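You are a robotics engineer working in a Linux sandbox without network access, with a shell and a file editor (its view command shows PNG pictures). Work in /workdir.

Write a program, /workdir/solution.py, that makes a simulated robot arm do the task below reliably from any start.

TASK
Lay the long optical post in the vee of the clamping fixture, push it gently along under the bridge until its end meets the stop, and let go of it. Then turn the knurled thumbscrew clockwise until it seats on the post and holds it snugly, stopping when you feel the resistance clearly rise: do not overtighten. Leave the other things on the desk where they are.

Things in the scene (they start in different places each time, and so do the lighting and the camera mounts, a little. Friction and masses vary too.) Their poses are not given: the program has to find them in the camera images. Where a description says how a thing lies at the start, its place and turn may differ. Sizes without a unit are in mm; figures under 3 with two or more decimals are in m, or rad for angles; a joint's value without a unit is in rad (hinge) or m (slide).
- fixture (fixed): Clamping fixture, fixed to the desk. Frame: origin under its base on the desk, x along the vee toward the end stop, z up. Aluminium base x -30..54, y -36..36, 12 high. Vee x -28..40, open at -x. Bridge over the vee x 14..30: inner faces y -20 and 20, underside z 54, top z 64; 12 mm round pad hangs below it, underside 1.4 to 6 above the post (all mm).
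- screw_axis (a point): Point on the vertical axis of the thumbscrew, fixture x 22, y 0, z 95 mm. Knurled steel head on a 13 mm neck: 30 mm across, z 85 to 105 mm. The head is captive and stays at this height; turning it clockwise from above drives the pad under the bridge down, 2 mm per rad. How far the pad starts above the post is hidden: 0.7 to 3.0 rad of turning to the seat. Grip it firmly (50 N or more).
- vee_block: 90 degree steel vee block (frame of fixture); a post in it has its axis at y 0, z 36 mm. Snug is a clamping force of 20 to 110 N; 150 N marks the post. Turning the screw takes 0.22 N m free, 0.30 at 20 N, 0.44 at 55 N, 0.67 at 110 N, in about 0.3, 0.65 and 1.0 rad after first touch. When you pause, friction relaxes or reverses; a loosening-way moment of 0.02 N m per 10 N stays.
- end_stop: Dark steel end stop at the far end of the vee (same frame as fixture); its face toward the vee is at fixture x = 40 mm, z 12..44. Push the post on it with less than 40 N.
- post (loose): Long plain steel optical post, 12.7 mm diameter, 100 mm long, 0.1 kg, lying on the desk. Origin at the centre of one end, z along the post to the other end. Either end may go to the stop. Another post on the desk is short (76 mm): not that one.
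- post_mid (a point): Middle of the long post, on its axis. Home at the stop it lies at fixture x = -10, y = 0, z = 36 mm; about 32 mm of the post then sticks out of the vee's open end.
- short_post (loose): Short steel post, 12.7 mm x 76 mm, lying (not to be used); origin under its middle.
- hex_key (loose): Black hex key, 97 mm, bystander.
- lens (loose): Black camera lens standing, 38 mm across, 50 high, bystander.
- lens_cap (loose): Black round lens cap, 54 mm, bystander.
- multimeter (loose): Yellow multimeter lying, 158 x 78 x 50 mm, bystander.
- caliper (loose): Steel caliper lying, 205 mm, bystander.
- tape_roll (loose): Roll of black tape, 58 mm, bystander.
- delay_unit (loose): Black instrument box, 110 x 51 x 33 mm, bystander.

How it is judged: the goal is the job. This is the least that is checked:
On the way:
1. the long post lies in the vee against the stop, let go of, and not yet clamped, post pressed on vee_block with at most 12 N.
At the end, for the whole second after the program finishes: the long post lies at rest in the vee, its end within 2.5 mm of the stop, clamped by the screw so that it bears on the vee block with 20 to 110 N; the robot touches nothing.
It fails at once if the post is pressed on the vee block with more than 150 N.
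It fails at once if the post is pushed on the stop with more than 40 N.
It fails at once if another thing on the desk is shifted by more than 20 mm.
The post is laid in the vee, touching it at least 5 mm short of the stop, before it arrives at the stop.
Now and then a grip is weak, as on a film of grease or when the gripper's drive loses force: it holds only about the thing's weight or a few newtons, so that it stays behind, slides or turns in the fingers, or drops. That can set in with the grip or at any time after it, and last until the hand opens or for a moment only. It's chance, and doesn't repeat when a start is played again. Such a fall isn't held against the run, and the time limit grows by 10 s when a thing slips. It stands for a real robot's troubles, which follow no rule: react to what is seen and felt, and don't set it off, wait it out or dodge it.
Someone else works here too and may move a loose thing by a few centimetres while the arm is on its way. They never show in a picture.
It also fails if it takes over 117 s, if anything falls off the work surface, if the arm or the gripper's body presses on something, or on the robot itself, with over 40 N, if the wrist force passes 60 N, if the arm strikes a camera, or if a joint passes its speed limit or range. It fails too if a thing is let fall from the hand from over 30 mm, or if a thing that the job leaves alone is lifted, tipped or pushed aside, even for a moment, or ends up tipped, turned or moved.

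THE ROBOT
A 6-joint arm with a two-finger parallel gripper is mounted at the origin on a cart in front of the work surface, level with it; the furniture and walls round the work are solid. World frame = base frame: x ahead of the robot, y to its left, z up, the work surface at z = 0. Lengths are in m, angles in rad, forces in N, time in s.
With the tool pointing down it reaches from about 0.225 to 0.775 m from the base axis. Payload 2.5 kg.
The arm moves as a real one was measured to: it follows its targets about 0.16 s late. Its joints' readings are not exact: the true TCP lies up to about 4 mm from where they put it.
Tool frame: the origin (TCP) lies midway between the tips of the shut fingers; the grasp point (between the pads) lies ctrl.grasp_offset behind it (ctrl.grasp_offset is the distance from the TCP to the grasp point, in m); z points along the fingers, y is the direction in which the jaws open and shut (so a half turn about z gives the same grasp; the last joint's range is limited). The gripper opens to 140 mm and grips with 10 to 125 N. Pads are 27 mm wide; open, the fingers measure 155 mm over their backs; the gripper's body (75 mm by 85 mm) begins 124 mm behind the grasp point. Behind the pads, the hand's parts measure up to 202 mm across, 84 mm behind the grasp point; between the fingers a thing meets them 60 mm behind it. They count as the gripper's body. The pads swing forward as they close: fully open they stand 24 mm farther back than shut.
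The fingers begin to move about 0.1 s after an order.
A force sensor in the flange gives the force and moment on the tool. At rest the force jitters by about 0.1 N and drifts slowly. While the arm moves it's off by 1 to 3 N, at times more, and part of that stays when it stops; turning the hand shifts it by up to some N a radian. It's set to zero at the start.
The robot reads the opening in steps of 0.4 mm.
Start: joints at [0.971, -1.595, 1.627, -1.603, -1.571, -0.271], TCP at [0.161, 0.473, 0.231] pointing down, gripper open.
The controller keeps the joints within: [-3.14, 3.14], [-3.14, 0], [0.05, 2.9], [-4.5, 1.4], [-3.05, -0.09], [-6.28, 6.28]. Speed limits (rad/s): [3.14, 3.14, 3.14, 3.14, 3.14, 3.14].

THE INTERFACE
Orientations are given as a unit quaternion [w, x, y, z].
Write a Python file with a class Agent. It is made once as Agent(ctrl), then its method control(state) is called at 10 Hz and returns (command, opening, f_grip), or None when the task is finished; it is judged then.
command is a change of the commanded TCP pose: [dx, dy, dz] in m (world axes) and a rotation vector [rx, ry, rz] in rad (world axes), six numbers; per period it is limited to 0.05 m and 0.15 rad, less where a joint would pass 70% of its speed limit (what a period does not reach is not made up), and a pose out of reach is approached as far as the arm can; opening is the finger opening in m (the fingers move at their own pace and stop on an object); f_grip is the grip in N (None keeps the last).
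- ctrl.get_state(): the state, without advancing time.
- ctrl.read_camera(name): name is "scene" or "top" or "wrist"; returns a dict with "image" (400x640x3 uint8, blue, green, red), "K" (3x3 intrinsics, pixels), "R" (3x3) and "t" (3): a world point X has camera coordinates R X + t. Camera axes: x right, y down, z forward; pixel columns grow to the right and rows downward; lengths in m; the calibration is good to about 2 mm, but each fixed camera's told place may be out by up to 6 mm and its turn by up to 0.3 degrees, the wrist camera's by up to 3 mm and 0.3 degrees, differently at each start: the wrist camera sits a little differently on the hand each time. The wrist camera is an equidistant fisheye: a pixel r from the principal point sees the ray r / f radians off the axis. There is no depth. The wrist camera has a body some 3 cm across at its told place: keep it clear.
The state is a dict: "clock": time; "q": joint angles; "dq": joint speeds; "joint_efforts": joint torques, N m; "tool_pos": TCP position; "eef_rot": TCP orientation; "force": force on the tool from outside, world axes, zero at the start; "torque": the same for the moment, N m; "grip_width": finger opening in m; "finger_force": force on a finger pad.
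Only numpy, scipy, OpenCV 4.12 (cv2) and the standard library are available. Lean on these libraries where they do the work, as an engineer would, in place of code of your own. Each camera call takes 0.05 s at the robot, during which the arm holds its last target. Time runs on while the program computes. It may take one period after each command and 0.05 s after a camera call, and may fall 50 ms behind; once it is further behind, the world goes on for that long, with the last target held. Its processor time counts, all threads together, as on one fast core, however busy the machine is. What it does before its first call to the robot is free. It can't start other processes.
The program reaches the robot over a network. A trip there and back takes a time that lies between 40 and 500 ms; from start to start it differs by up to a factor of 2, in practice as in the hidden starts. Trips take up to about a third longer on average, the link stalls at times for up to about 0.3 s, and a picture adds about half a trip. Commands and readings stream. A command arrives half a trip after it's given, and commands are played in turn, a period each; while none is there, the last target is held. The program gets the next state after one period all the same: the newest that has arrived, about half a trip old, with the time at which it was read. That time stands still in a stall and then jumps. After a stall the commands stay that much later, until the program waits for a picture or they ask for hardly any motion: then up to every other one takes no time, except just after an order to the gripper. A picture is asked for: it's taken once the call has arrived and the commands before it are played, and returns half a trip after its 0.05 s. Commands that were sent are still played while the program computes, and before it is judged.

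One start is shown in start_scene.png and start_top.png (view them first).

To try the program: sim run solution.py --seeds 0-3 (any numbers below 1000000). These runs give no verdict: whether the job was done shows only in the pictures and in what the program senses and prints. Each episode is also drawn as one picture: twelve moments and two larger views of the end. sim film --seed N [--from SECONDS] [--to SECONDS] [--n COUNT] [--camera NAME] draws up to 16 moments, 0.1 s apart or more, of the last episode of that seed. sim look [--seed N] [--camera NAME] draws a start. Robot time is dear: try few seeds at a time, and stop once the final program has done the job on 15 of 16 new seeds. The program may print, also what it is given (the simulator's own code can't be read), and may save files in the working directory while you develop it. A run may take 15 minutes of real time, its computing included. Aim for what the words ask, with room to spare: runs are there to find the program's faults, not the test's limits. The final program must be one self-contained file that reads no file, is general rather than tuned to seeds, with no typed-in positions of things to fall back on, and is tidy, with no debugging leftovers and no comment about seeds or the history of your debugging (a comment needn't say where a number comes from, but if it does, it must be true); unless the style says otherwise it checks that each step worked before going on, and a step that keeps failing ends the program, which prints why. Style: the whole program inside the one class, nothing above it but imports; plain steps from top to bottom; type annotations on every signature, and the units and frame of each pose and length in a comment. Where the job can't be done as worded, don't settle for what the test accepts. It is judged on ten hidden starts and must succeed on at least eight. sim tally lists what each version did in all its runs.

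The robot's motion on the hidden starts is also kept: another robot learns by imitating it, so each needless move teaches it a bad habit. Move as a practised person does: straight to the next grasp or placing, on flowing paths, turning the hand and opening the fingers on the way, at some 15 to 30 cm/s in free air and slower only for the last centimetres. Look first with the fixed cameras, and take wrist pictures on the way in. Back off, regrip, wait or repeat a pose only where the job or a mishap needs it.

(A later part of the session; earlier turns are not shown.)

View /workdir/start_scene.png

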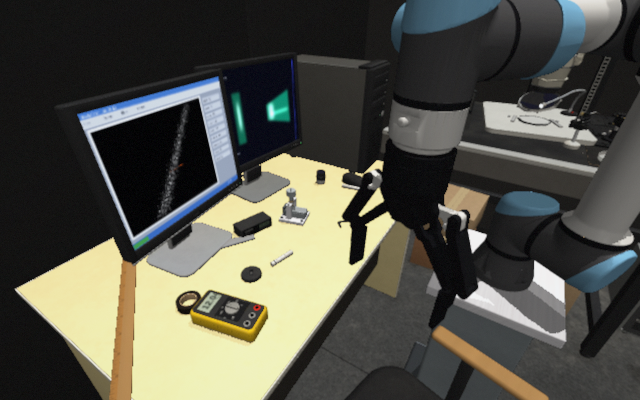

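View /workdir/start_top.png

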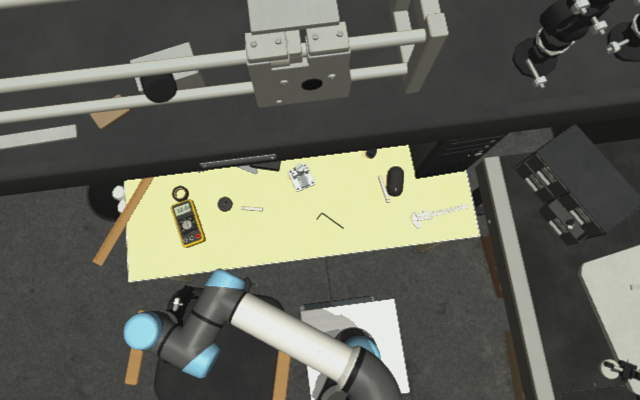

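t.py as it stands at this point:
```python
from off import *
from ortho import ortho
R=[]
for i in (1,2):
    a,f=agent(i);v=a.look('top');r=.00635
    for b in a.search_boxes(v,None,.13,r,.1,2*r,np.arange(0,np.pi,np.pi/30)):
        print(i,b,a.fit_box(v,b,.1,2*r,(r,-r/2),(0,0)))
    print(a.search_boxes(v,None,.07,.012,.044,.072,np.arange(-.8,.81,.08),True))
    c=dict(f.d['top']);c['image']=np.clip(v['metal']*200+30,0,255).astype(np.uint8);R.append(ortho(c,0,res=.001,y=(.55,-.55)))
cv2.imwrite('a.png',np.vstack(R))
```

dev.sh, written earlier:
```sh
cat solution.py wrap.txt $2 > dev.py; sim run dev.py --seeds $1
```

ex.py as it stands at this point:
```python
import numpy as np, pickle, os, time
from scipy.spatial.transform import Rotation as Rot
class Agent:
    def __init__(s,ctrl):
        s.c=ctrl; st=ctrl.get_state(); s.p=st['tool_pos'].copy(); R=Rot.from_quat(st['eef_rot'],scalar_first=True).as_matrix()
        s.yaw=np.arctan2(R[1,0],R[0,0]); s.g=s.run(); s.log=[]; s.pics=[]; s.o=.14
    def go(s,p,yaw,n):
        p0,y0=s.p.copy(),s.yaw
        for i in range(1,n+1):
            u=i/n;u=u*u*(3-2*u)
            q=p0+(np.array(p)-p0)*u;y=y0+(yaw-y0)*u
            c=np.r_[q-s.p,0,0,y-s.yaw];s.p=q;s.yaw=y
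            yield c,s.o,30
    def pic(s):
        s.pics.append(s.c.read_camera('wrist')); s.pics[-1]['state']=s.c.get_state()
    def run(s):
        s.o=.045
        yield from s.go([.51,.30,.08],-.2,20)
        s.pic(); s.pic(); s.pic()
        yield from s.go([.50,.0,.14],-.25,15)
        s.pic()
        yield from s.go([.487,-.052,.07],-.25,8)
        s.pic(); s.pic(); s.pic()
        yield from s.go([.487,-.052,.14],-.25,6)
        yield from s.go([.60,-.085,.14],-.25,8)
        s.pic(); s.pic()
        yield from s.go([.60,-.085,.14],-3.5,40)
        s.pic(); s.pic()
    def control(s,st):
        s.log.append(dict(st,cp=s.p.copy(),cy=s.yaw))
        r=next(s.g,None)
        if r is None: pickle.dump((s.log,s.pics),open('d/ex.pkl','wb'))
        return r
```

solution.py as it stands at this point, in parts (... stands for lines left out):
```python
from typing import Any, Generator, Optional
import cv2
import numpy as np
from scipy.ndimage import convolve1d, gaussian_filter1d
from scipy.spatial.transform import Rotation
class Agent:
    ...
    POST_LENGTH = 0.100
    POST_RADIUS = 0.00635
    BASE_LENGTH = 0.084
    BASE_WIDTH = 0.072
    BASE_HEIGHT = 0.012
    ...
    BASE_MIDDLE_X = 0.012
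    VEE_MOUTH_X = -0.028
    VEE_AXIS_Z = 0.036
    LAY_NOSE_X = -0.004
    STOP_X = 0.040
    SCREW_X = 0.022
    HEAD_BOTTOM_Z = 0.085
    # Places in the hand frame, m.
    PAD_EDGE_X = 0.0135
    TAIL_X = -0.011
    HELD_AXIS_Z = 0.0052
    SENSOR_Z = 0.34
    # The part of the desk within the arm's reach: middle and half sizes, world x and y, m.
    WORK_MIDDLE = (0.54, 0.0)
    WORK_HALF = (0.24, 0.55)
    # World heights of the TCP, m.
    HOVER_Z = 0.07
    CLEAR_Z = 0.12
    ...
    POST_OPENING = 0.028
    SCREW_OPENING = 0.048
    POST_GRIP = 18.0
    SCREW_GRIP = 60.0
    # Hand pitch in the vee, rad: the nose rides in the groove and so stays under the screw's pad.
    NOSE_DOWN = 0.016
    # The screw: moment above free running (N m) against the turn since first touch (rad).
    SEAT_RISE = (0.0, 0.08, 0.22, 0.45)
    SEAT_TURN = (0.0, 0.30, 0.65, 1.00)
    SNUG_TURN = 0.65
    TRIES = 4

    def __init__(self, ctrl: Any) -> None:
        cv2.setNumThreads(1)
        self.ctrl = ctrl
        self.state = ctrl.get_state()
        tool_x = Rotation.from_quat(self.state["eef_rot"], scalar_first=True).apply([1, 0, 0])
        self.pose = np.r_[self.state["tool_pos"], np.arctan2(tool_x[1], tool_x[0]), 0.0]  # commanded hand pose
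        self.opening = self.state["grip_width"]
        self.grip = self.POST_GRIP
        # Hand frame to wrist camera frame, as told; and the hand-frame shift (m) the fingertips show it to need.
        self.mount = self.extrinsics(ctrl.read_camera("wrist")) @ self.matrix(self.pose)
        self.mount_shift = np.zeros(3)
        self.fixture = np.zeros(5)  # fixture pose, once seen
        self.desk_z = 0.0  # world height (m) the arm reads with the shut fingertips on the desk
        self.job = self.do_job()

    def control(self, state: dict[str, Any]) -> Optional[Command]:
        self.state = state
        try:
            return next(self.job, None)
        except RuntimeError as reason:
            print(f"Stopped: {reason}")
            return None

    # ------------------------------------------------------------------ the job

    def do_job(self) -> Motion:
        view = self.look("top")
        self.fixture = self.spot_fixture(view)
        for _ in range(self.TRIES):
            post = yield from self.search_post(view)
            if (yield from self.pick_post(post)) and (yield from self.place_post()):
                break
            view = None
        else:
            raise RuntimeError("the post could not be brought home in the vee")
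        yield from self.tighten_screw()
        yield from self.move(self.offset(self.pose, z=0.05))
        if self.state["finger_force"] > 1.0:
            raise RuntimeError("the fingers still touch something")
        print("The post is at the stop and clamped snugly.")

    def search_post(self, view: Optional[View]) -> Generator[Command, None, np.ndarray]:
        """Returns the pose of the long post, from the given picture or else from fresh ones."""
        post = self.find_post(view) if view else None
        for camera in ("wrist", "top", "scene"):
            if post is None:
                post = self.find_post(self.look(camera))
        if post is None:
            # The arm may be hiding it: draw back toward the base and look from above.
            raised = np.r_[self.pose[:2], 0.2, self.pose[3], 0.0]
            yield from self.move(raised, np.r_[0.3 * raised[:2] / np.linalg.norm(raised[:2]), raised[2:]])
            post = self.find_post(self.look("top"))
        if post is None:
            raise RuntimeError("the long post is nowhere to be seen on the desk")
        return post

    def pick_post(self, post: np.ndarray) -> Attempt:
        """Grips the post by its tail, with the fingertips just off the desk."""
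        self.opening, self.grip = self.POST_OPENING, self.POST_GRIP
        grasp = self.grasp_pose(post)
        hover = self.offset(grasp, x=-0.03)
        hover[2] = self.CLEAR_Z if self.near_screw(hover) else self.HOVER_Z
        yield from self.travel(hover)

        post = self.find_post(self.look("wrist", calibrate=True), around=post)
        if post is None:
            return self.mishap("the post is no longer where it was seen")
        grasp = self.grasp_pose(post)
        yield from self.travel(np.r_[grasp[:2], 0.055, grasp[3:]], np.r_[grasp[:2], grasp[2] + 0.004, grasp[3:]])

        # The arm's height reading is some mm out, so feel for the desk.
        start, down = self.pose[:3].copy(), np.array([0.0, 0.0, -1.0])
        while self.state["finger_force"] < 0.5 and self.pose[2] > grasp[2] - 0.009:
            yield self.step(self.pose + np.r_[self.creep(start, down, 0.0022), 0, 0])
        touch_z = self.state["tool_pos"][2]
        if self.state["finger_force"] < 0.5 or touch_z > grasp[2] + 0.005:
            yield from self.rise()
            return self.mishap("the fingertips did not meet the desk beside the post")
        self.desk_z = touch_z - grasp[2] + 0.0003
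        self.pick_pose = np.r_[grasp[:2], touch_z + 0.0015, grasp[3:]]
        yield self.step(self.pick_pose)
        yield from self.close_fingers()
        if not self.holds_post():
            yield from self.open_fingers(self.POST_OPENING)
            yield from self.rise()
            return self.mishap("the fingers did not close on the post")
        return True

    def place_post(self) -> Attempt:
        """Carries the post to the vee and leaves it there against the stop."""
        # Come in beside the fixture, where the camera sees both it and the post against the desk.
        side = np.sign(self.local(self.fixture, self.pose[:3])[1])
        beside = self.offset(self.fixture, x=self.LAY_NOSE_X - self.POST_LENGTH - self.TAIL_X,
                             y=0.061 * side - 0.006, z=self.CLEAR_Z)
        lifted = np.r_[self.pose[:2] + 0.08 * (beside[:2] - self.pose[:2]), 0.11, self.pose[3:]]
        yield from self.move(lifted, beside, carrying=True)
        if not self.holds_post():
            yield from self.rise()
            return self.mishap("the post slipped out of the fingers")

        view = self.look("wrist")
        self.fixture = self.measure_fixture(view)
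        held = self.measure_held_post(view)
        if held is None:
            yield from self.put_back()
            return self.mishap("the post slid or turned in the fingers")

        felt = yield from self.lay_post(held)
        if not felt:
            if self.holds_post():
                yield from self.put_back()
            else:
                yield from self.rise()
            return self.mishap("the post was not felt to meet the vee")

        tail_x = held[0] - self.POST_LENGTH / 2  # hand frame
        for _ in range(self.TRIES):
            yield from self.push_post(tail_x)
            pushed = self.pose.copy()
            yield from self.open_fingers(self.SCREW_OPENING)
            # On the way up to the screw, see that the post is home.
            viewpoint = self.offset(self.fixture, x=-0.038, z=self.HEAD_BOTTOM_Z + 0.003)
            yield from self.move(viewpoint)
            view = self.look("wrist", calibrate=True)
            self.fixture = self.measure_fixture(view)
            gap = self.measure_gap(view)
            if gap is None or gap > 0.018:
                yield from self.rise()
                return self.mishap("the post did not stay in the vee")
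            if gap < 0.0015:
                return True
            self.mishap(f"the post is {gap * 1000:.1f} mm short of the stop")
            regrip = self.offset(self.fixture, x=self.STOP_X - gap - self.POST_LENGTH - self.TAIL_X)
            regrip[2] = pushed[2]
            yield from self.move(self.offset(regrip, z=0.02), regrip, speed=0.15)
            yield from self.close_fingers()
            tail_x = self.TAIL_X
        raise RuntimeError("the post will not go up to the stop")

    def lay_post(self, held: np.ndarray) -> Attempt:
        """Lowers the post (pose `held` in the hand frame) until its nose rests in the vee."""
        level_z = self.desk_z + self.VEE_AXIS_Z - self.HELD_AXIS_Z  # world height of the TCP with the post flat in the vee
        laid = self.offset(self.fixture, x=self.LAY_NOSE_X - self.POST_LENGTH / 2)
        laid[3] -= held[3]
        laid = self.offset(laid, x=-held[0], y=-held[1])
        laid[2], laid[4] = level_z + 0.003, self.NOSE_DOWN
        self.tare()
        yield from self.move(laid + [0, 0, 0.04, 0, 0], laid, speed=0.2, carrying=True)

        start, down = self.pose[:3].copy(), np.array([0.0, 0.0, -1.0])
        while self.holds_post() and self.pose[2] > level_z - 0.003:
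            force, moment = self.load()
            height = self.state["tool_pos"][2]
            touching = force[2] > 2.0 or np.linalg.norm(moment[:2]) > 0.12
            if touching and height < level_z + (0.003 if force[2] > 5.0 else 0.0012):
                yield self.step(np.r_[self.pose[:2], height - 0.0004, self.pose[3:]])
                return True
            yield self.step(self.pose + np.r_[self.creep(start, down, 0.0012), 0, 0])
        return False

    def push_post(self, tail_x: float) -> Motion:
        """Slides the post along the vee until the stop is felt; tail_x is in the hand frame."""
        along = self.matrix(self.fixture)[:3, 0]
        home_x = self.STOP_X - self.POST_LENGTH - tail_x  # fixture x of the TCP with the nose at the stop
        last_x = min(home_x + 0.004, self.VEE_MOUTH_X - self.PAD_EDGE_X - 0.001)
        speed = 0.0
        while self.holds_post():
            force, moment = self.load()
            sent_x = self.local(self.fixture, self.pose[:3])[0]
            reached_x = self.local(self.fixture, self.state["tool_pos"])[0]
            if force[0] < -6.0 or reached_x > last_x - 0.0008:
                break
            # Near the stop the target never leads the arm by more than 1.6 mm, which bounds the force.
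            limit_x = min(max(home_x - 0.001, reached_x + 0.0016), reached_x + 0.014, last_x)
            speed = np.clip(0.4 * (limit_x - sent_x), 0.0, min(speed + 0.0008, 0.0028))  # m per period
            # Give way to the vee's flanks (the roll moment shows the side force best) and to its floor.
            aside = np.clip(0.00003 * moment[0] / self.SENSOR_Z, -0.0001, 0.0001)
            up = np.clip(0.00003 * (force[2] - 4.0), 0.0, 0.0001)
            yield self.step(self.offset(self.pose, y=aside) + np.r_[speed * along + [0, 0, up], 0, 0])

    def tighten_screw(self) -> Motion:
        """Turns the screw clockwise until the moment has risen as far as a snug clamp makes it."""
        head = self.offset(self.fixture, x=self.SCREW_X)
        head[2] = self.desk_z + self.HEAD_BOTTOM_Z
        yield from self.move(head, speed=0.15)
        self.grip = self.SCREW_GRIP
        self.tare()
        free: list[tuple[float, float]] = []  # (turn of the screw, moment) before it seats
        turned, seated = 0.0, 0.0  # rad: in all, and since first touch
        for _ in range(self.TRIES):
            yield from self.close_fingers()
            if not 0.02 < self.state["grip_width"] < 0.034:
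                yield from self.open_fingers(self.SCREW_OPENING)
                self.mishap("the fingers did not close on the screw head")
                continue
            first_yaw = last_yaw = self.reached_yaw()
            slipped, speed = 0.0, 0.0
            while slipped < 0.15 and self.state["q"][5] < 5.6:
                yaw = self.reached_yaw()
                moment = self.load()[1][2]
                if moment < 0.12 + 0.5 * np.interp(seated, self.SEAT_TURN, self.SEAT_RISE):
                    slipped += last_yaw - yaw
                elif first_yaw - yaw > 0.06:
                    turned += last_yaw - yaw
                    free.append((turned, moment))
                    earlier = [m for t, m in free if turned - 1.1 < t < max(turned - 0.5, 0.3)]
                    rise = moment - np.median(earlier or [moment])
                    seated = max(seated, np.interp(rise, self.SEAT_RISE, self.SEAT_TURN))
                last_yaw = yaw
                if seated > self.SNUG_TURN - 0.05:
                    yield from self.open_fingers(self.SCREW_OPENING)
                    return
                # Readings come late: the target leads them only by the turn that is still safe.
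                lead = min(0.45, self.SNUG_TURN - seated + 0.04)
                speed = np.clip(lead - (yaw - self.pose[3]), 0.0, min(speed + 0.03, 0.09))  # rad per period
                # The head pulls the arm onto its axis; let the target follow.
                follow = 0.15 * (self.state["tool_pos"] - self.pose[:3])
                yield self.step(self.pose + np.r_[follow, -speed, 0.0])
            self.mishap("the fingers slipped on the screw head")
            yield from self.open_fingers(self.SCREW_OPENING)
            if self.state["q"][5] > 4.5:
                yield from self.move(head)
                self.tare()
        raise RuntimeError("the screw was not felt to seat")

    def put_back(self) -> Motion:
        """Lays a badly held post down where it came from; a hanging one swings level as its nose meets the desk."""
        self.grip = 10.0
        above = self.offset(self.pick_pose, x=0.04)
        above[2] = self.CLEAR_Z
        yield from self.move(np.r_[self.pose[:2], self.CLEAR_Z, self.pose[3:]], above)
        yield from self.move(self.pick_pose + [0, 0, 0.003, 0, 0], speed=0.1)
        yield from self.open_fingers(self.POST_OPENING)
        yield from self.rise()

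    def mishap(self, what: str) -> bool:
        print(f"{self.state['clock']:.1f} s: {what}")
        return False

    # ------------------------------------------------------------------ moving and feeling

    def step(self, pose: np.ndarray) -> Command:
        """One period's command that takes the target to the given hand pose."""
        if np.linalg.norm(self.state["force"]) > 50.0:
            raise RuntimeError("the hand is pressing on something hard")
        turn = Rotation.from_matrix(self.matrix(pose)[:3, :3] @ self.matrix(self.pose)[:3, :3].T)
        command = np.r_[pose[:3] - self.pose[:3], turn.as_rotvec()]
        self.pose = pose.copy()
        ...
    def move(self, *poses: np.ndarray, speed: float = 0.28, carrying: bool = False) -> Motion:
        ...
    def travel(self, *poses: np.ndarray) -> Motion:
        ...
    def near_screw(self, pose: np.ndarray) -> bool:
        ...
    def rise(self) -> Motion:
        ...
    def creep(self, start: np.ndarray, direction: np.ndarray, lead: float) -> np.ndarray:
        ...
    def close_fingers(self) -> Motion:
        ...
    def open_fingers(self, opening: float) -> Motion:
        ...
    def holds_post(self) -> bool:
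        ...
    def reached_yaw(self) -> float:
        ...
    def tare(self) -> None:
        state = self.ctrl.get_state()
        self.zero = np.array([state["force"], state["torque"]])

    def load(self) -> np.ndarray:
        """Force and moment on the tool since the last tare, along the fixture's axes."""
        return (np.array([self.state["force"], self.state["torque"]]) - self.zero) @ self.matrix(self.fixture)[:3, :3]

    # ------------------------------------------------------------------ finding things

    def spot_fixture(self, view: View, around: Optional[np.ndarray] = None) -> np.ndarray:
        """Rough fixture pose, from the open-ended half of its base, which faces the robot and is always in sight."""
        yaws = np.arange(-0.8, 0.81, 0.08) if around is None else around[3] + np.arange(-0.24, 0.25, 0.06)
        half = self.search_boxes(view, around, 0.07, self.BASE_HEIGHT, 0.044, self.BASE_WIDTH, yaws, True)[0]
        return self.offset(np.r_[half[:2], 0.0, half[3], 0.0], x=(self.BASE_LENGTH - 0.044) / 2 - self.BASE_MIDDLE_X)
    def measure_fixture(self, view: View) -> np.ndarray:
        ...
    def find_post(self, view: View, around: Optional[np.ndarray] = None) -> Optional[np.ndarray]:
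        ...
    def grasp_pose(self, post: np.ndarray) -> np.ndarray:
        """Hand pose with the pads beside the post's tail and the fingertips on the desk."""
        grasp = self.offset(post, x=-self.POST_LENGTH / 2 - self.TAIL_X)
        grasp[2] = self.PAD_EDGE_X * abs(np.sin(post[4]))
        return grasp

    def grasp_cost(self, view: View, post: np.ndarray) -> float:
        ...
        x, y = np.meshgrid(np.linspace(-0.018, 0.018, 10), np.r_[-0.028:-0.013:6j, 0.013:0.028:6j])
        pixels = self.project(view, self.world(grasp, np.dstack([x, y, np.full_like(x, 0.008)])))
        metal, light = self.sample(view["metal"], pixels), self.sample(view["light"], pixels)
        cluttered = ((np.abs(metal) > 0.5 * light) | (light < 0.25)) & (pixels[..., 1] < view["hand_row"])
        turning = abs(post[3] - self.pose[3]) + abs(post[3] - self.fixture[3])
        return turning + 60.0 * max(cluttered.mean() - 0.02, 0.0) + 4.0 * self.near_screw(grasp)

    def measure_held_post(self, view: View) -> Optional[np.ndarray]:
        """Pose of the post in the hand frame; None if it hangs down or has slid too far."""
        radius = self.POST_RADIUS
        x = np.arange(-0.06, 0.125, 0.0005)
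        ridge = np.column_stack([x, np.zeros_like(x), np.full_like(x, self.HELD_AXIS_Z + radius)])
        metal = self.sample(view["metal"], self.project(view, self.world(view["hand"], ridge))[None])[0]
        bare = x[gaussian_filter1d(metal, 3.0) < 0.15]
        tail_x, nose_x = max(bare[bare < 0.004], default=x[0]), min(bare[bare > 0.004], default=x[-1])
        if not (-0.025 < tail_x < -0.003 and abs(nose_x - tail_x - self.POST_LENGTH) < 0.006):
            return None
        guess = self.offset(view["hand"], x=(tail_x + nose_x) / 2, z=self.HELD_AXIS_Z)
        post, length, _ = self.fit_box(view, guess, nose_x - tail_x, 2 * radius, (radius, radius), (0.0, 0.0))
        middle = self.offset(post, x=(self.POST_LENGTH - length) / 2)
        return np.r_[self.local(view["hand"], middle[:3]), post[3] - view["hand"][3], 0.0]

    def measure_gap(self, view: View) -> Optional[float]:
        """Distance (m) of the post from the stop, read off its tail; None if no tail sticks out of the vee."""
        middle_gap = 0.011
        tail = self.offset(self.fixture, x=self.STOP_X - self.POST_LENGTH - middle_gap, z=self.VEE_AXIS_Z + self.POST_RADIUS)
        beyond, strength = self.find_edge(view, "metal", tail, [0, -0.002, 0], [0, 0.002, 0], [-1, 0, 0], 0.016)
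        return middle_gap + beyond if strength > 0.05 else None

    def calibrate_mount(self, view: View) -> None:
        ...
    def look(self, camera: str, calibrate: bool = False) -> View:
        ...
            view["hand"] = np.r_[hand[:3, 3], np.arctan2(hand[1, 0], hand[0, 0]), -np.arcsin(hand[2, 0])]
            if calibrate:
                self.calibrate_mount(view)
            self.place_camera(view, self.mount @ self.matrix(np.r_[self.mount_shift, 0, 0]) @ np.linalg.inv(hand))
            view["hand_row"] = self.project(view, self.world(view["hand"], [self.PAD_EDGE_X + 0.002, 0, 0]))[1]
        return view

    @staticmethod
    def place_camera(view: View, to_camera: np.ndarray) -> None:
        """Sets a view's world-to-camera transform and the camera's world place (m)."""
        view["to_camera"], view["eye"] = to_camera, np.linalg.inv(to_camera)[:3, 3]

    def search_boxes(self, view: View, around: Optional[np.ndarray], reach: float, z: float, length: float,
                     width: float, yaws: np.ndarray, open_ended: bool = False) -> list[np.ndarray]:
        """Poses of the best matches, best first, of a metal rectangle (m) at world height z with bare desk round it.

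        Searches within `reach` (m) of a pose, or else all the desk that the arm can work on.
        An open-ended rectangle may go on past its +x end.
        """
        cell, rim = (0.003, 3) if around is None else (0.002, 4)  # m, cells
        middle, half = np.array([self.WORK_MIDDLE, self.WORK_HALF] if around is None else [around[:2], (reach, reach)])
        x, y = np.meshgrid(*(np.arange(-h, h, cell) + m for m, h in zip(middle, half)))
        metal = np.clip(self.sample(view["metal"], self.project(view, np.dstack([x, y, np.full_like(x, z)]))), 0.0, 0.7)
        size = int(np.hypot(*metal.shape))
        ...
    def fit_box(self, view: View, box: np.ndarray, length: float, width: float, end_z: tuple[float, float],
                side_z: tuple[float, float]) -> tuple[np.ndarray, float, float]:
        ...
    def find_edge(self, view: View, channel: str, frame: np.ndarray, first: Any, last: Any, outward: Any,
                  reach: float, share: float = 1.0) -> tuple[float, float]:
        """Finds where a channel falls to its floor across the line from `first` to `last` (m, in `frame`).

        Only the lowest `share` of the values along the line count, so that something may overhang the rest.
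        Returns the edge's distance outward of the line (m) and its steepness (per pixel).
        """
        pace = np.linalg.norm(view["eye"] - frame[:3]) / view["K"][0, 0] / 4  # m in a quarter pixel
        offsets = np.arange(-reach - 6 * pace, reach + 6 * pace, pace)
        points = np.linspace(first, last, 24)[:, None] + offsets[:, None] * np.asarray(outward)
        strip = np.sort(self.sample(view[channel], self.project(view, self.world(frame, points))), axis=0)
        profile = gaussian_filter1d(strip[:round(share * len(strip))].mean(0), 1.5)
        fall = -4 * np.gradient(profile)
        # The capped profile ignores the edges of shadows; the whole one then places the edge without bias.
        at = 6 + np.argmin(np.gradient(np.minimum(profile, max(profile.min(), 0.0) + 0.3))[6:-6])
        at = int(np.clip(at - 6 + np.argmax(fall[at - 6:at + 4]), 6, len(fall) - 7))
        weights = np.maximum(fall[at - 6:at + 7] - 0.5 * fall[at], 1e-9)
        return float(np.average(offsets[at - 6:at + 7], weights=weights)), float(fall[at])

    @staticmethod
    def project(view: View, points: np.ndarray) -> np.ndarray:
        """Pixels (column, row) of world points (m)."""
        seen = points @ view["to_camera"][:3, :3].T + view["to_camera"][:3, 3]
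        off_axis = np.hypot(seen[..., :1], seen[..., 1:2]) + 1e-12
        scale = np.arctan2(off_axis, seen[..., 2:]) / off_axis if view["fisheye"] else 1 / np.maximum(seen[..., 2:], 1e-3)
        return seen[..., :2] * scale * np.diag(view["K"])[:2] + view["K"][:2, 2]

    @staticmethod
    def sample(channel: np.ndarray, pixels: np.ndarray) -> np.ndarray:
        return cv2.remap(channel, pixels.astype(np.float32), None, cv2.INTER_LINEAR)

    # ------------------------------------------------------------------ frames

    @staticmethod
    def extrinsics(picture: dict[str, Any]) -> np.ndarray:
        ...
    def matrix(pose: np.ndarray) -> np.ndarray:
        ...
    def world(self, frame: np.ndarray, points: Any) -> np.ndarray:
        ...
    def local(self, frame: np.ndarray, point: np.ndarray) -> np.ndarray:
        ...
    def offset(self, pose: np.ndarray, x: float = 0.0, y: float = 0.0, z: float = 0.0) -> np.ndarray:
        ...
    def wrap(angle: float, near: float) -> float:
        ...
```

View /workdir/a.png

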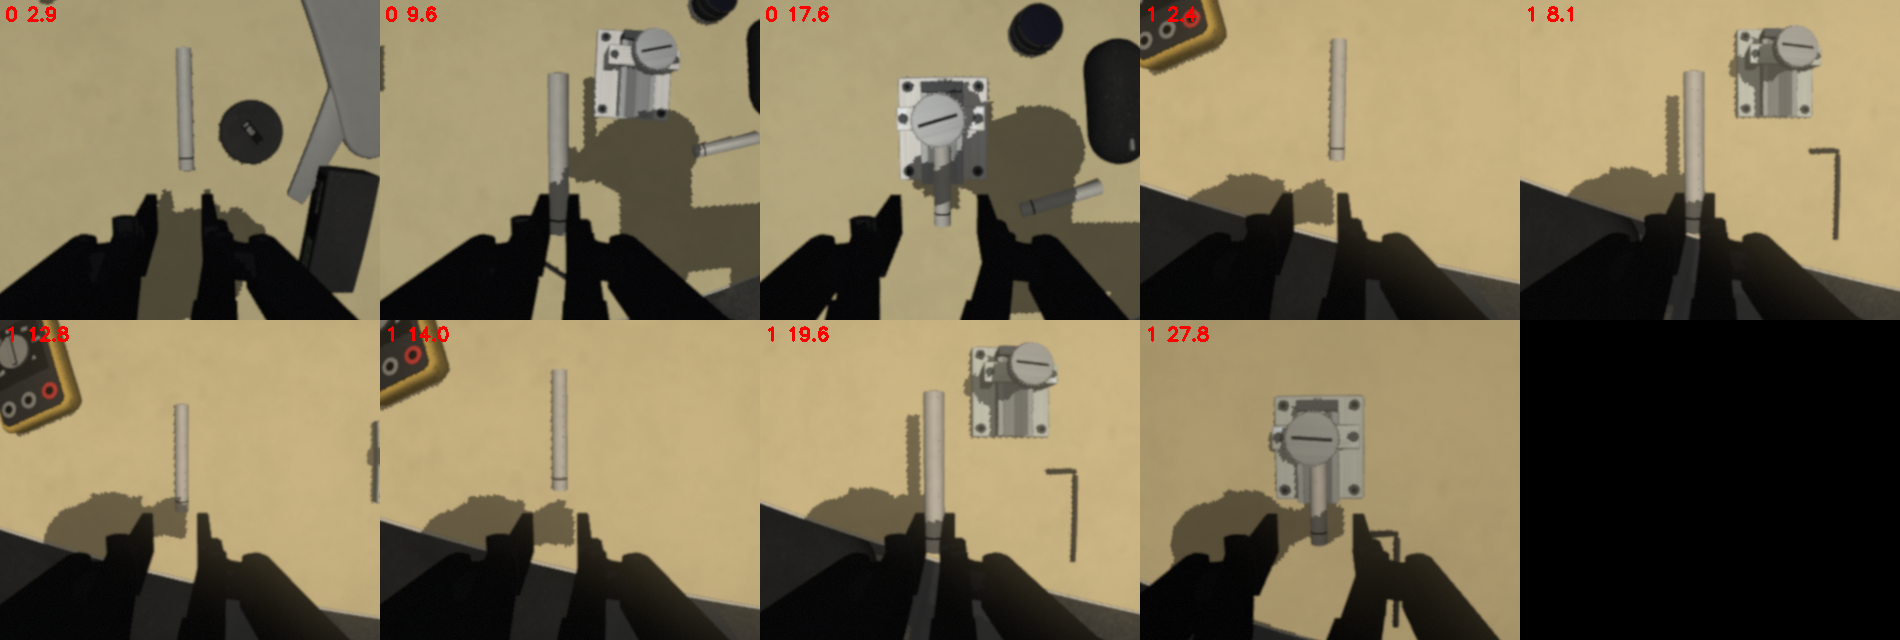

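```bash
cd /workdir; cat > t.py <<'E'
import pickle,numpy as np
from scipy.spatial.transform import Rotation as Rot
np.set_printoptions(precision=4,suppress=True,linewidth=200)
def an(log):
    F=np.array([l['force'] for l in log]);T=np.array([l['torque'] for l in log]);R=Rot.from_quat([l['eef_rot'] for l in log],scalar_first=True).as_matrix()
    yaw=np.unwrap(np.arctan2(R[:,1,0],R[:,0,0]));print('yaw',yaw.min(),yaw.max())
    for name,f,t in (('world',F,T),('tool',np.einsum('nji,nj->ni',R,F),np.einsum('nji,nj->ni',R,T))):
        X=np.c_[f,np.ones(len(f))];c=np.linalg.lstsq(X,t,rcond=None)[0];print(name,'T~F',c.T.ravel(),(X@c-t).std(0))
        X=np.c_[np.cos(yaw),np.sin(yaw),np.ones(len(f))];Y=np.c_[f,t];c=np.linalg.lstsq(X,Y,rcond=None)[0];print(c,(X@c-Y).std(0))
an(pickle.load(open('d/ex.pkl','rb'))[0])
for n in (0,1):
    log=pickle.load(open(f'd/run{n}.pkl','rb'))[0];print('----');an([l for l in log if l['finger_force']==0])
E
python3 t.py
```

```text
yaw -3.396036000056057 1.2420360001417157
world T~F [ 0.0012  0.0325  0.0055  0.0069 -0.0337  0.0008  0.0071  0.008  -0.0013  0.0088  0.0006 -0.0073] [0.0274 0.0216 0.007 ]
[[ 6.4894  1.0044 -0.0622  0.0395 -0.2196  0.0006]
 [-1.2071  6.5055 -0.0937  0.2127  0.0457  0.0607]
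 [-1.8114 -5.9944 -0.1468 -0.1899  0.0639 -0.0575]] [0.6857 0.6282 0.6096 0.0282 0.0274 0.0042]
tool T~F [-0.0008 -0.0316 -0.0097  0.0137  0.0313 -0.0008  0.0067  0.0118  0.0088  0.0023  0.001   0.0041] [0.0264 0.0221 0.0063]
[[-1.6743  5.9441  0.0623 -0.188  -0.0577 -0.0006]
 [-6.2226 -1.9576  0.0936  0.068  -0.1953 -0.0607]
 [ 6.3988 -1.0574  0.1468  0.0413  0.2139  0.0575]] [0.6255 0.6742 0.609  0.0316 0.0232 0.0042]
----
yaw -0.3280799999960521 1.6067856872343664
world T~F [-0.0089  0.0265  0.0143 -0.0034 -0.0314  0.0042  0.0122  0.006  -0.0049  0.0065  0.002  -0.0061] [0.0196 0.0314 0.0063]
[[ 4.7298  1.8179  1.6765  0.0846 -0.074  -0.0034]
 [-1.8795  6.8498  1.2567  0.2489  0.128   0.0602]
 [-0.3506 -6.6576 -1.6109 -0.2408 -0.0636 -0.0551]] [0.5337 0.5229 0.5912 0.0258 0.0417 0.004 ]
tool T~F [ 0.0078 -0.0403 -0.0194 -0.0061  0.0327  0.0027 -0.0048  0.0087  0.0076  0.0046  0.0005  0.0021] [0.029  0.024  0.0051]
[[-0.939   4.156  -1.6727 -0.0535 -0.0304  0.0032]
 [-5.6407 -2.6507 -1.2217  0.1394 -0.1975 -0.0612]
 [ 5.8593  0.4517  1.5761 -0.0757  0.2084  0.056 ]] [0.5065 0.5466 0.5842 0.04   0.0283 0.004 ]
----
yaw -3.471912075610404 1.242011999643396
world T~F [ 0.0022  0.0046  0.0004  0.0149 -0.0023  0.0005  0.0025  0.0057  0.0057 -0.0161  0.001   0.0081] [0.0095 0.0268 0.0116]
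[[-2.3745 -3.4605  0.1627 -0.0205  0.0034  0.0443]
 [ 3.4152 -2.0541 -0.1335 -0.0021 -0.003   0.0617]
 [-2.6215  3.5095  0.1021  0.025   0.0126 -0.0676]] [0.4987 0.4886 0.5389 0.0102 0.027  0.005 ]
tool T~F [ 0.0032 -0.0076 -0.0007  0.0152  0.0062 -0.0013  0.0004  0.0104 -0.0033  0.0152 -0.      0.0057] [0.0122 0.0252 0.0069]
[[-2.6198 -3.4426 -0.1599  0.0191 -0.0103 -0.0443]
 [ 3.7715 -2.9749  0.133   0.0337  0.0242 -0.0617]
 [-2.4086  3.4279 -0.1005 -0.0191 -0.0091  0.0676]] [0.529  0.4464 0.5418 0.0124 0.0257 0.005 ]
```

```bash
cd /workdir; python3 - <<'E'
s=open('solution.py').read()
def rep(a,b,n=1):
    global s
    assert s.count(a)>=1,a
    s=s.replace(a,b)
def block(a,b,new):
    global s
    i=s.index(a);j=s.index(b,i);s=s[:i]+new+s[j:]
block("    def do_job","    def pick_post",'''    def do_job(self) -> Motion:
        view = self.look("top")
        self.fixture = self.spot_fixture(view)
        self.post = self.find_post(view)
        for _ in range(self.TRIES):
            if self.post is None:
                yield from self.search_post()
            if (yield from self.pick_post()) and (yield from self.place_post()):
                break
        else:
            raise RuntimeError("the post could not be brought home in the vee")
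        yield from self.tighten_screw()
        yield from self.move(self.offset(self.pose, z=0.05))
        if self.state["finger_force"] > 1.0:
            raise RuntimeError("the fingers still touch something")
        print("The post is at the stop and clamped snugly.")

    def search_post(self) -> Motion:
        """Finds a lost post with whichever camera sees it."""
        for camera in ("wrist", "top", "scene"):
            self.post = self.find_post(self.look(camera))
            if self.post is not None:
                return
        # The arm may be hiding it: draw back toward the base and look from above.
        raised = np.r_[self.pose[:2], 0.2, self.pose[3], 0.0]
        yield from self.move(raised, np.r_[0.3 * raised[:2] / np.linalg.norm(raised[:2]), raised[2:]])
        self.post = self.find_post(self.look("top"))
        if self.post is None:
            raise RuntimeError("the long post is nowhere to be seen on the desk")

''')
rep("def pick_post(self, post: np.ndarray)","def pick_post(self)")
rep('''        grasp = self.grasp_pose(post)
        hover = self.offset(grasp, x=-0.03)''','''        hover = self.offset(self.grasp_pose(self.post), x=-0.03)''')
rep('''        post = self.find_post(self.look("wrist", calibrate=True), around=post)
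        if post is None:
            return self.mishap("the post is no longer where it was seen")
        grasp = self.grasp_pose(post)
''','''        self.post = self.find_post(self.look("wrist", calibrate=True), around=self.post)
        if self.post is None:
            yield from self.rise()
            return self.mishap("the post is no longer where it was seen")
        grasp = self.grasp_pose(self.post)
''')
rep("down, 0.0022)","down, 0.0018)")
rep('''            yield from self.rise()
            return self.mishap("the fingertips''','''            return self.mishap("the fingertips''')
rep('''            yield from self.open_fingers(self.POST_OPENING)
            yield from self.rise()
            return self.mishap("the fingers did''','''            yield from self.open_fingers(self.POST_OPENING)
            return self.mishap("the fingers did''')
rep('''        yield from self.travel(hover)
''','''        if self.pose[2] < 0.05:
            yield from self.move(np.r_[self.pose[:2], hover[2], self.pose[3:]], hover)
        else:
            yield from self.travel(hover)
''')
block("        if not self.holds_post():\n            yield from self.rise()\n            return self.mishap(\"the post slipped","            pushed = self.pose","""        if not self.holds_post():
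            return (yield from self.lose_post("the post slipped out of the fingers"))

        view = self.look("wrist")
        self.fixture = self.measure_fixture(view)
        nose = self.measure_nose(view)
        if nose is None:
            return (yield from self.put_back("the post slid or turned in the fingers"))
        if not (yield from self.lay_post(nose)):
            return (yield from self.put_back("the post was not felt to meet the vee"))

        # A nose that droops looks shorter than it will be in the vee.
        nose_x = max(nose[0], self.NOSE_X)
        for _ in range(self.TRIES):
            yield from self.push_post(nose_x)
""")
rep('''                yield from self.rise()
                return self.mishap("the post did not stay in the vee")''','''                return (yield from self.lose_post("the post did not stay in the vee"))''')
rep("x=self.LAY_NOSE_X - self.POST_LENGTH - self.TAIL_X,\n                             y=","x=self.LAY_NOSE_X - self.NOSE_X, y=")
rep("self.STOP_X - gap - self.POST_LENGTH - self.TAIL_X","self.STOP_X - gap - self.NOSE_X")
rep("            tail_x = self.TAIL_X\n","            nose_x = self.NOSE_X\n")
rep("    TAIL_X = -0.011\n","    NOSE_X = 0.089\n")
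rep("x=-self.POST_LENGTH / 2 - self.TAIL_X","x=self.POST_LENGTH / 2 - self.NOSE_X")
block("    def lay_post","        laid[2], laid[4]",'''    def lay_post(self, nose: np.ndarray) -> Attempt:
        """Lowers the post until its nose (at x, y in the hand frame, m) rests in the vee."""
        level_z = self.desk_z + self.VEE_AXIS_Z - self.HELD_AXIS_Z  # world height of the TCP with the post flat in the vee
        laid = self.offset(self.fixture, x=self.LAY_NOSE_X - nose[0], y=-nose[1])
''')
block("    def push_post","            # Give way",'''    def push_post(self, nose_x: float) -> Motion:
        """Slides the post along the vee until the stop is felt; nose_x is in the hand frame (m)."""
        along = self.matrix(self.fixture)[:3, 0]
        # Fixture x of the TCP (m): with the nose at the stop, and with the pads nearly at the vee block.
        home_x, last_x = self.STOP_X - nose_x, self.VEE_MOUTH_X - self.PAD_EDGE_X - 0.001
        speed = 0.0
        while self.holds_post():
            force, moment = self.load()
            sent_x = self.local(self.fixture, self.pose[:3])[0]
            reached_x = self.local(self.fixture, self.state["tool_pos"])[0]
            if force[0] < -7.0 or moment[1] / self.SENSOR_Z > 3.5 or reached_x > last_x - 0.0008:
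                break
            # Near the stop the target never leads the arm by more than 2.2 mm, which bounds the force.
            limit_x = min(max(home_x + 0.0005, reached_x + 0.0022), reached_x + 0.016, last_x)
            speed = np.clip(0.5 * (limit_x - sent_x), 0.0, min(speed + 0.0008, 0.0028))  # m per period
''')
block("    def tighten_screw","    def mishap",'''    def tighten_screw(self) -> Motion:
        """Turns the screw clockwise until the moment has risen as far as a snug clamp makes it."""
        head = self.offset(self.fixture, x=self.SCREW_X)
        head[2] = self.desk_z + self.HEAD_BOTTOM_Z
        yield from self.move(head, speed=0.15)
        self.grip = self.SCREW_GRIP
        free: list[float] = []  # moments (N m) early in the turn, before the pad can have met the post
        turned, seated = 0.0, 0.0  # rad: in all, and since the pad met the post
        for _ in range(self.TRIES):
            drift = self.fit_drift()
            yield from self.close_fingers()
            if not 0.02 < self.state["grip_width"] < 0.034:
                raise RuntimeError("the fingers did not close on the screw head")
            first_yaw = last_yaw = self.reached_yaw()
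            moments: list[float] = []
            slipped, speed = 0.0, 0.0
            while slipped < 0.15 and self.state["q"][5] < 5.6:
                yaw = self.reached_yaw()
                if first_yaw - yaw > 0.05 and last_yaw - yaw > 0.002:
                    moments.append(self.state["torque"][2] - self.drift_terms(yaw) @ drift)
                    moment = np.median(moments[-3:])
                    if moment < 0.13 + 0.5 * np.interp(seated, self.SEAT_TURN, self.SEAT_RISE):
                        slipped += last_yaw - yaw
                    else:
                        turned += last_yaw - yaw
                        if turned < 0.6 or not free:
                            free.append(moment)
                        seated = max(seated, np.interp(moment - np.median(free), self.SEAT_RISE, self.SEAT_TURN))
                last_yaw = yaw
                if seated > self.SNUG_TURN:
                    yield from self.open_fingers(self.SCREW_OPENING)
                    return
                # Readings come late, so count the turn that is still under way and ease off toward the end.
                under_way = yaw - self.pose[3]
                wanted = min(0.3 * (self.SNUG_TURN + 0.17 - seated - under_way), 0.5 - under_way)
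                speed = np.clip(wanted, 0.0, min(speed + 0.03, 0.085))  # rad per period
                # The head pulls the arm onto its axis; let the target follow.
                follow = 0.25 * (self.state["tool_pos"] - self.pose[:3])
                yield self.step(self.pose + np.r_[follow, -speed, 0.0])
            self.mishap("the fingers slipped on the screw head")
            yield from self.open_fingers(self.SCREW_OPENING)
            if self.state["q"][5] > 4.5:
                yield from self.move(head)
        raise RuntimeError("the screw was not felt to seat")

    def put_back(self, why: str) -> Attempt:
        """Lays a badly held post down where it came from; a hanging one swings level as its nose meets the desk."""
        self.grip = 10.0
        above = self.offset(self.pick_pose, x=0.04)
        above[2] = self.CLEAR_Z
        yield from self.move(np.r_[self.pose[:2], self.CLEAR_Z, self.pose[3:]], above, carrying=True)
        if not self.holds_post():
            return (yield from self.lose_post("the post slipped out of the fingers"))
        yield from self.move(self.pick_pose + [0, 0, 0.003, 0, 0], speed=0.1)
        yield from self.open_fingers(self.POST_OPENING)
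        return self.mishap(why)

    def lose_post(self, why: str) -> Attempt:
        self.post, self.opening = None, self.POST_OPENING
        yield from self.rise()
        return self.mishap(why)

''')
rep("    SNUG_TURN = 0.65\n    TRIES = 4","    SNUG_TURN = 0.60\n    TRIES = 5")
rep("        self.job = self.do_job()","""        self.post: Optional[np.ndarray] = None  # post pose on the desk, while it is known
        self.pick_pose = self.pose  # hand pose in which the post was last gripped
        self.zero = np.zeros((2, 3))  # force and moment at the last tare, world axes
        self.idle: list[tuple[float, float]] = []  # hand yaw and moment about world z, whenever the fingers are empty
        self.job = self.do_job()""")
rep('''        self.state = state
        try:''','''        self.state = state
        if state["finger_force"] == 0.0:
            self.idle.append((self.reached_yaw(), state["torque"][2]))
        try:''')
rep('''    # ------------------------------------------------------------------ finding''','''    @staticmethod
    def drift_terms(yaw: Any) -> np.ndarray:
        return np.stack([np.cos(yaw), np.sin(yaw), np.ones_like(yaw)], axis=-1)

    def fit_drift(self) -> np.ndarray:
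        """Fits how the sensor's zero of moment about world z shifts with the hand's yaw."""
        yaws, moments = np.array(self.idle).T
        terms = self.drift_terms(yaws)
        return np.linalg.solve(terms.T @ terms + np.diag([0.05, 0.05, 0.0]), terms.T @ moments)

    # ------------------------------------------------------------------ finding''')
block("    def measure_held_post","    def measure_gap",'''    def measure_nose(self, view: View) -> Optional[np.ndarray]:
        """x and y of the held post's nose in the hand frame (m); None if the post hangs down or has slid."""
        radius, x = self.POST_RADIUS, self.NOSE_X
        axis = self.offset(view["hand"], z=self.HELD_AXIS_Z)
        beyond, strength = self.find_edge(view, "metal", axis, [x, -0.002, radius], [x, 0.002, radius], [1, 0, 0], 0.012)
        sides = np.array([self.find_edge(view, "metal", axis, [x - 0.04, side * radius, 0], [x - 0.01, side * radius, 0],
                                         [0, side, 0], 0.005) for side in (1, -1)])
        if not -0.006 < beyond < 0.006 or min(strength, *sides[:, 1]) < 0.04:
            return None
        return np.array([x + beyond, (sides[0, 0] - sides[1, 0]) / 2])

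''')
rep("        return float(np.average(offsets[at - 6:at + 7], weights=weights)), float(fall[at])",
"        shrink = 1.6 * pace if channel == \"metal\" else 0.0  # metal outlines appear about 0.4 pixel too small\n        return float(np.average(offsets[at - 6:at + 7], weights=weights)) + shrink, float(fall[at])")
open('solution.py','w').write(s)
w=open('wrap.txt').read()
w=w.replace("measure_held_post","measure_nose").replace("'turned','rise'","'turned','moment','drift','free'").replace("if k in(","if (k!='moment' or np.ndim(v)==0) and k in(")
w=w.replace("loc=loc,","loc={k:v for k,v in loc.items() if np.ndim(v)==0},drift=loc.get('drift'),free=np.median(loc.get('free') or [0]),")
i=w.index("                tz=");j=w.index("        return r",i)
w=w[:i]+'''                D=[l for l in T if l['drift'] is not None]
                def tz(l):
                    x=Rotation.from_quat(l['eef_rot'],scalar_first=True).apply([1,0,0]); return l['torque'][2]-s.drift_terms(np.arctan2(x[1],x[0]))@D[-1]['drift']
                i=max(k for k,l in enumerate(s.log) if 'push_post' in l['tag'])
                F=np.array([ld(l)[0] for l in U+s.log[i:i+6]]); err=np.mean([tz(l) for l in s.log[-3:]])
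                s.P('run',n,'push Fx %.1f Fz %.1f'%(F[:,0].min(),F[:,2].max()),'free %.3f'%T[-1]['free'],'last',np.array([tz(l)-err for l in T[-12:]])*100,'drifterr %.3f'%err,'side %.1f'%max(np.linalg.norm(ld(l)[1,:2])/.34 for l in T),{k:round(float(v),2) for k,v in T[-1]['loc'].items()})
'''+w[j:]
w=w.replace("        if r is None:\n","        if r is None:\n            s.ctrl.read_camera('wrist')\n")
open('wrap.txt','w').write(w)
E
sh dev.sh 2-5
```

```text
seed 2: ran (32.04 s, 0.09 s of it while the program computed)
  peaks (forces smoothed over 0.04 s; joint_speed as a share of its limit): {'wrist_N': 42.98, 'joint_speed': 0.32}; upsets: ['post was moved 19 mm at 2.5 s']
  printed:
      2.8 box [422.3 155.2   6.3 734.7] 98.7 x 12.4
    8.6 s: the post slipped out of the fingers
      8.6 box [425.  154.2   6.3 733.2] 98.8 x 12.5
      9.9 box [423.9 154.    6.3 734.6] 98.7 x 12.4
      15.9 box [ 663.6   57.6    9.5 -282.8] 83.6 x 71.8
      15.9 fix [ 652.2   60.7   -3.9 -282.8] desk -2.5 shift [-1.3 -0.5  0. ]
      15.9 held [86.9 -0.5]
      22.1 box [ 663.4   56.9    9.5 -278.7] 83.8 x 71.4
      22.1 fix [ 651.8   60.3   -4.1 -278.7] desk -2.5 shift [-1.3 -0.6  0. ]
      22.1 gap -0.12
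    The post is at the stop and clamped snugly.
      30.1 run 5 push Fx -10.5 Fz 5.2 free 0.221 last [34.5 42.8 36.5 35.4 37.2 48.  42.2 48.7 37.2 46.7 49.7 44.9] drifterr -0.004 side 7.8 {'turned': 3.15, 'seated': 0.7, 'moment': 0.48}
seed 3: ran (26.46 s, 0.07 s of it while the program computed)
  peaks (forces smoothed over 0.04 s; joint_speed as a share of its limit): {'wrist_N': 30.71, 'joint_speed': 0.34}; upsets: ['post was moved 25 mm at 1.7 s']
  printed:
      2.9 box [ 403.2  301.6    6.3 2200.2] 99.1 x 12.3
      10.2 box [459.9  50.3   9.2  64.3] 84.3 x 71.7
      10.2 fix [447.9  49.5  -2.8  64.3] desk -2.8 shift [0.3 0.2 0. ]
      10.2 held [89.4 -0.3]
      17.4 box [459.2  49.8   9.2  71.6] 83.9 x 72.0
      17.4 fix [447.3  48.9  -3.   71.6] desk -2.8 shift [0.5 0.1 0. ]
      17.4 gap 0.1
    The post is at the stop and clamped snugly.
      24.6 run 4 push Fx -11.8 Fz 5.6 free 0.210 last [32.7 34.8 39.8 35.9 39.7 45.  36.9 42.3 46.3 47.2 38.8 43.3] drifterr 0.005 side 15.2 {'turned': 2.09, 'seated': 0.64, 'moment': 0.43}
seed 4: ran (24.42 s, 0.07 s of it while the program computed)
  peaks (forces smoothed over 0.04 s; joint_speed as a share of its limit): {'wrist_N': 31.11, 'joint_speed': 0.27}
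  printed:
      3.0 box [ 501.2  192.2    6.3 2883. ] 97.6 x 12.3
      8.8 box [ 667.5   35.7    9.2 -282.8] 83.2 x 70.9
      8.8 fix [ 656.5   38.4   -6.8 -282.8] desk -2.8 shift [1.8 0.  0. ]
      8.8 held [89.2 -0.2]
      15.3 box [ 667.2   34.1    9.2 -282.3] 82.9 x 70.6
      15.3 fix [ 655.5   37.7   -7.5 -282.3] desk -2.8 shift [ 2.2 -0.   0. ]
      15.3 gap 0.15
    The post is at the stop and clamped snugly.
      22.6 run 3 push Fx -10.0 Fz 2.7 free 0.212 last [36.  40.5 48.8 39.7 42.6 49.1 39.6 48.2 38.4 43.3 43.1  0.5] drifterr -0.032 side 11.7 {'turned': 2.33, 'seated': 0.68, 'moment': 0.45}
seed 5: ran (24.53 s, 0.07 s of it while the program computed)
  peaks (forces smoothed over 0.04 s; joint_speed as a share of its limit): {'wrist_N': 21.31, 'joint_speed': 0.28}
  printed:
      2.9 box [487.9 347.6   6.3  34.9] 98.1 x 12.0
      9.0 box [541.6 147.9   9.2 281.6] 83.8 x 71.0
      9.0 fix [530.5 144.3  -5.4 281.6] desk -2.8 shift [ 3.  -0.7  0. ]
      9.0 held [89.  -0.2]
      15.9 box [541.6 147.2   9.2 287.3] 83.2 x 71.2
      15.9 fix [530.  143.9  -5.8 287.3] desk -2.8 shift [ 3.3 -0.8  0. ]
      15.9 gap 0.46
    The post is at the stop and clamped snugly.
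      22.6 run 2 push Fx -12.2 Fz 5.5 free 0.220 last [31.9 33.1 34.8 32.7 30.4 35.  32.9 37.6 33.9 38.8 37.1 41. ] drifterr 0.077 side 9.7 {'turned': 2.07, 'seated': 0.62, 'moment': 0.43}
seed 2 drawn, picture: /workdir/pics/film_16_2.png
seed 3 drawn, picture: /workdir/pics/film_16_3.png
seed 4 drawn, picture: /workdir/pics/film_16_4.png
seed 5 drawn, picture: /workdir/pics/film_16_5.png
4 run
```

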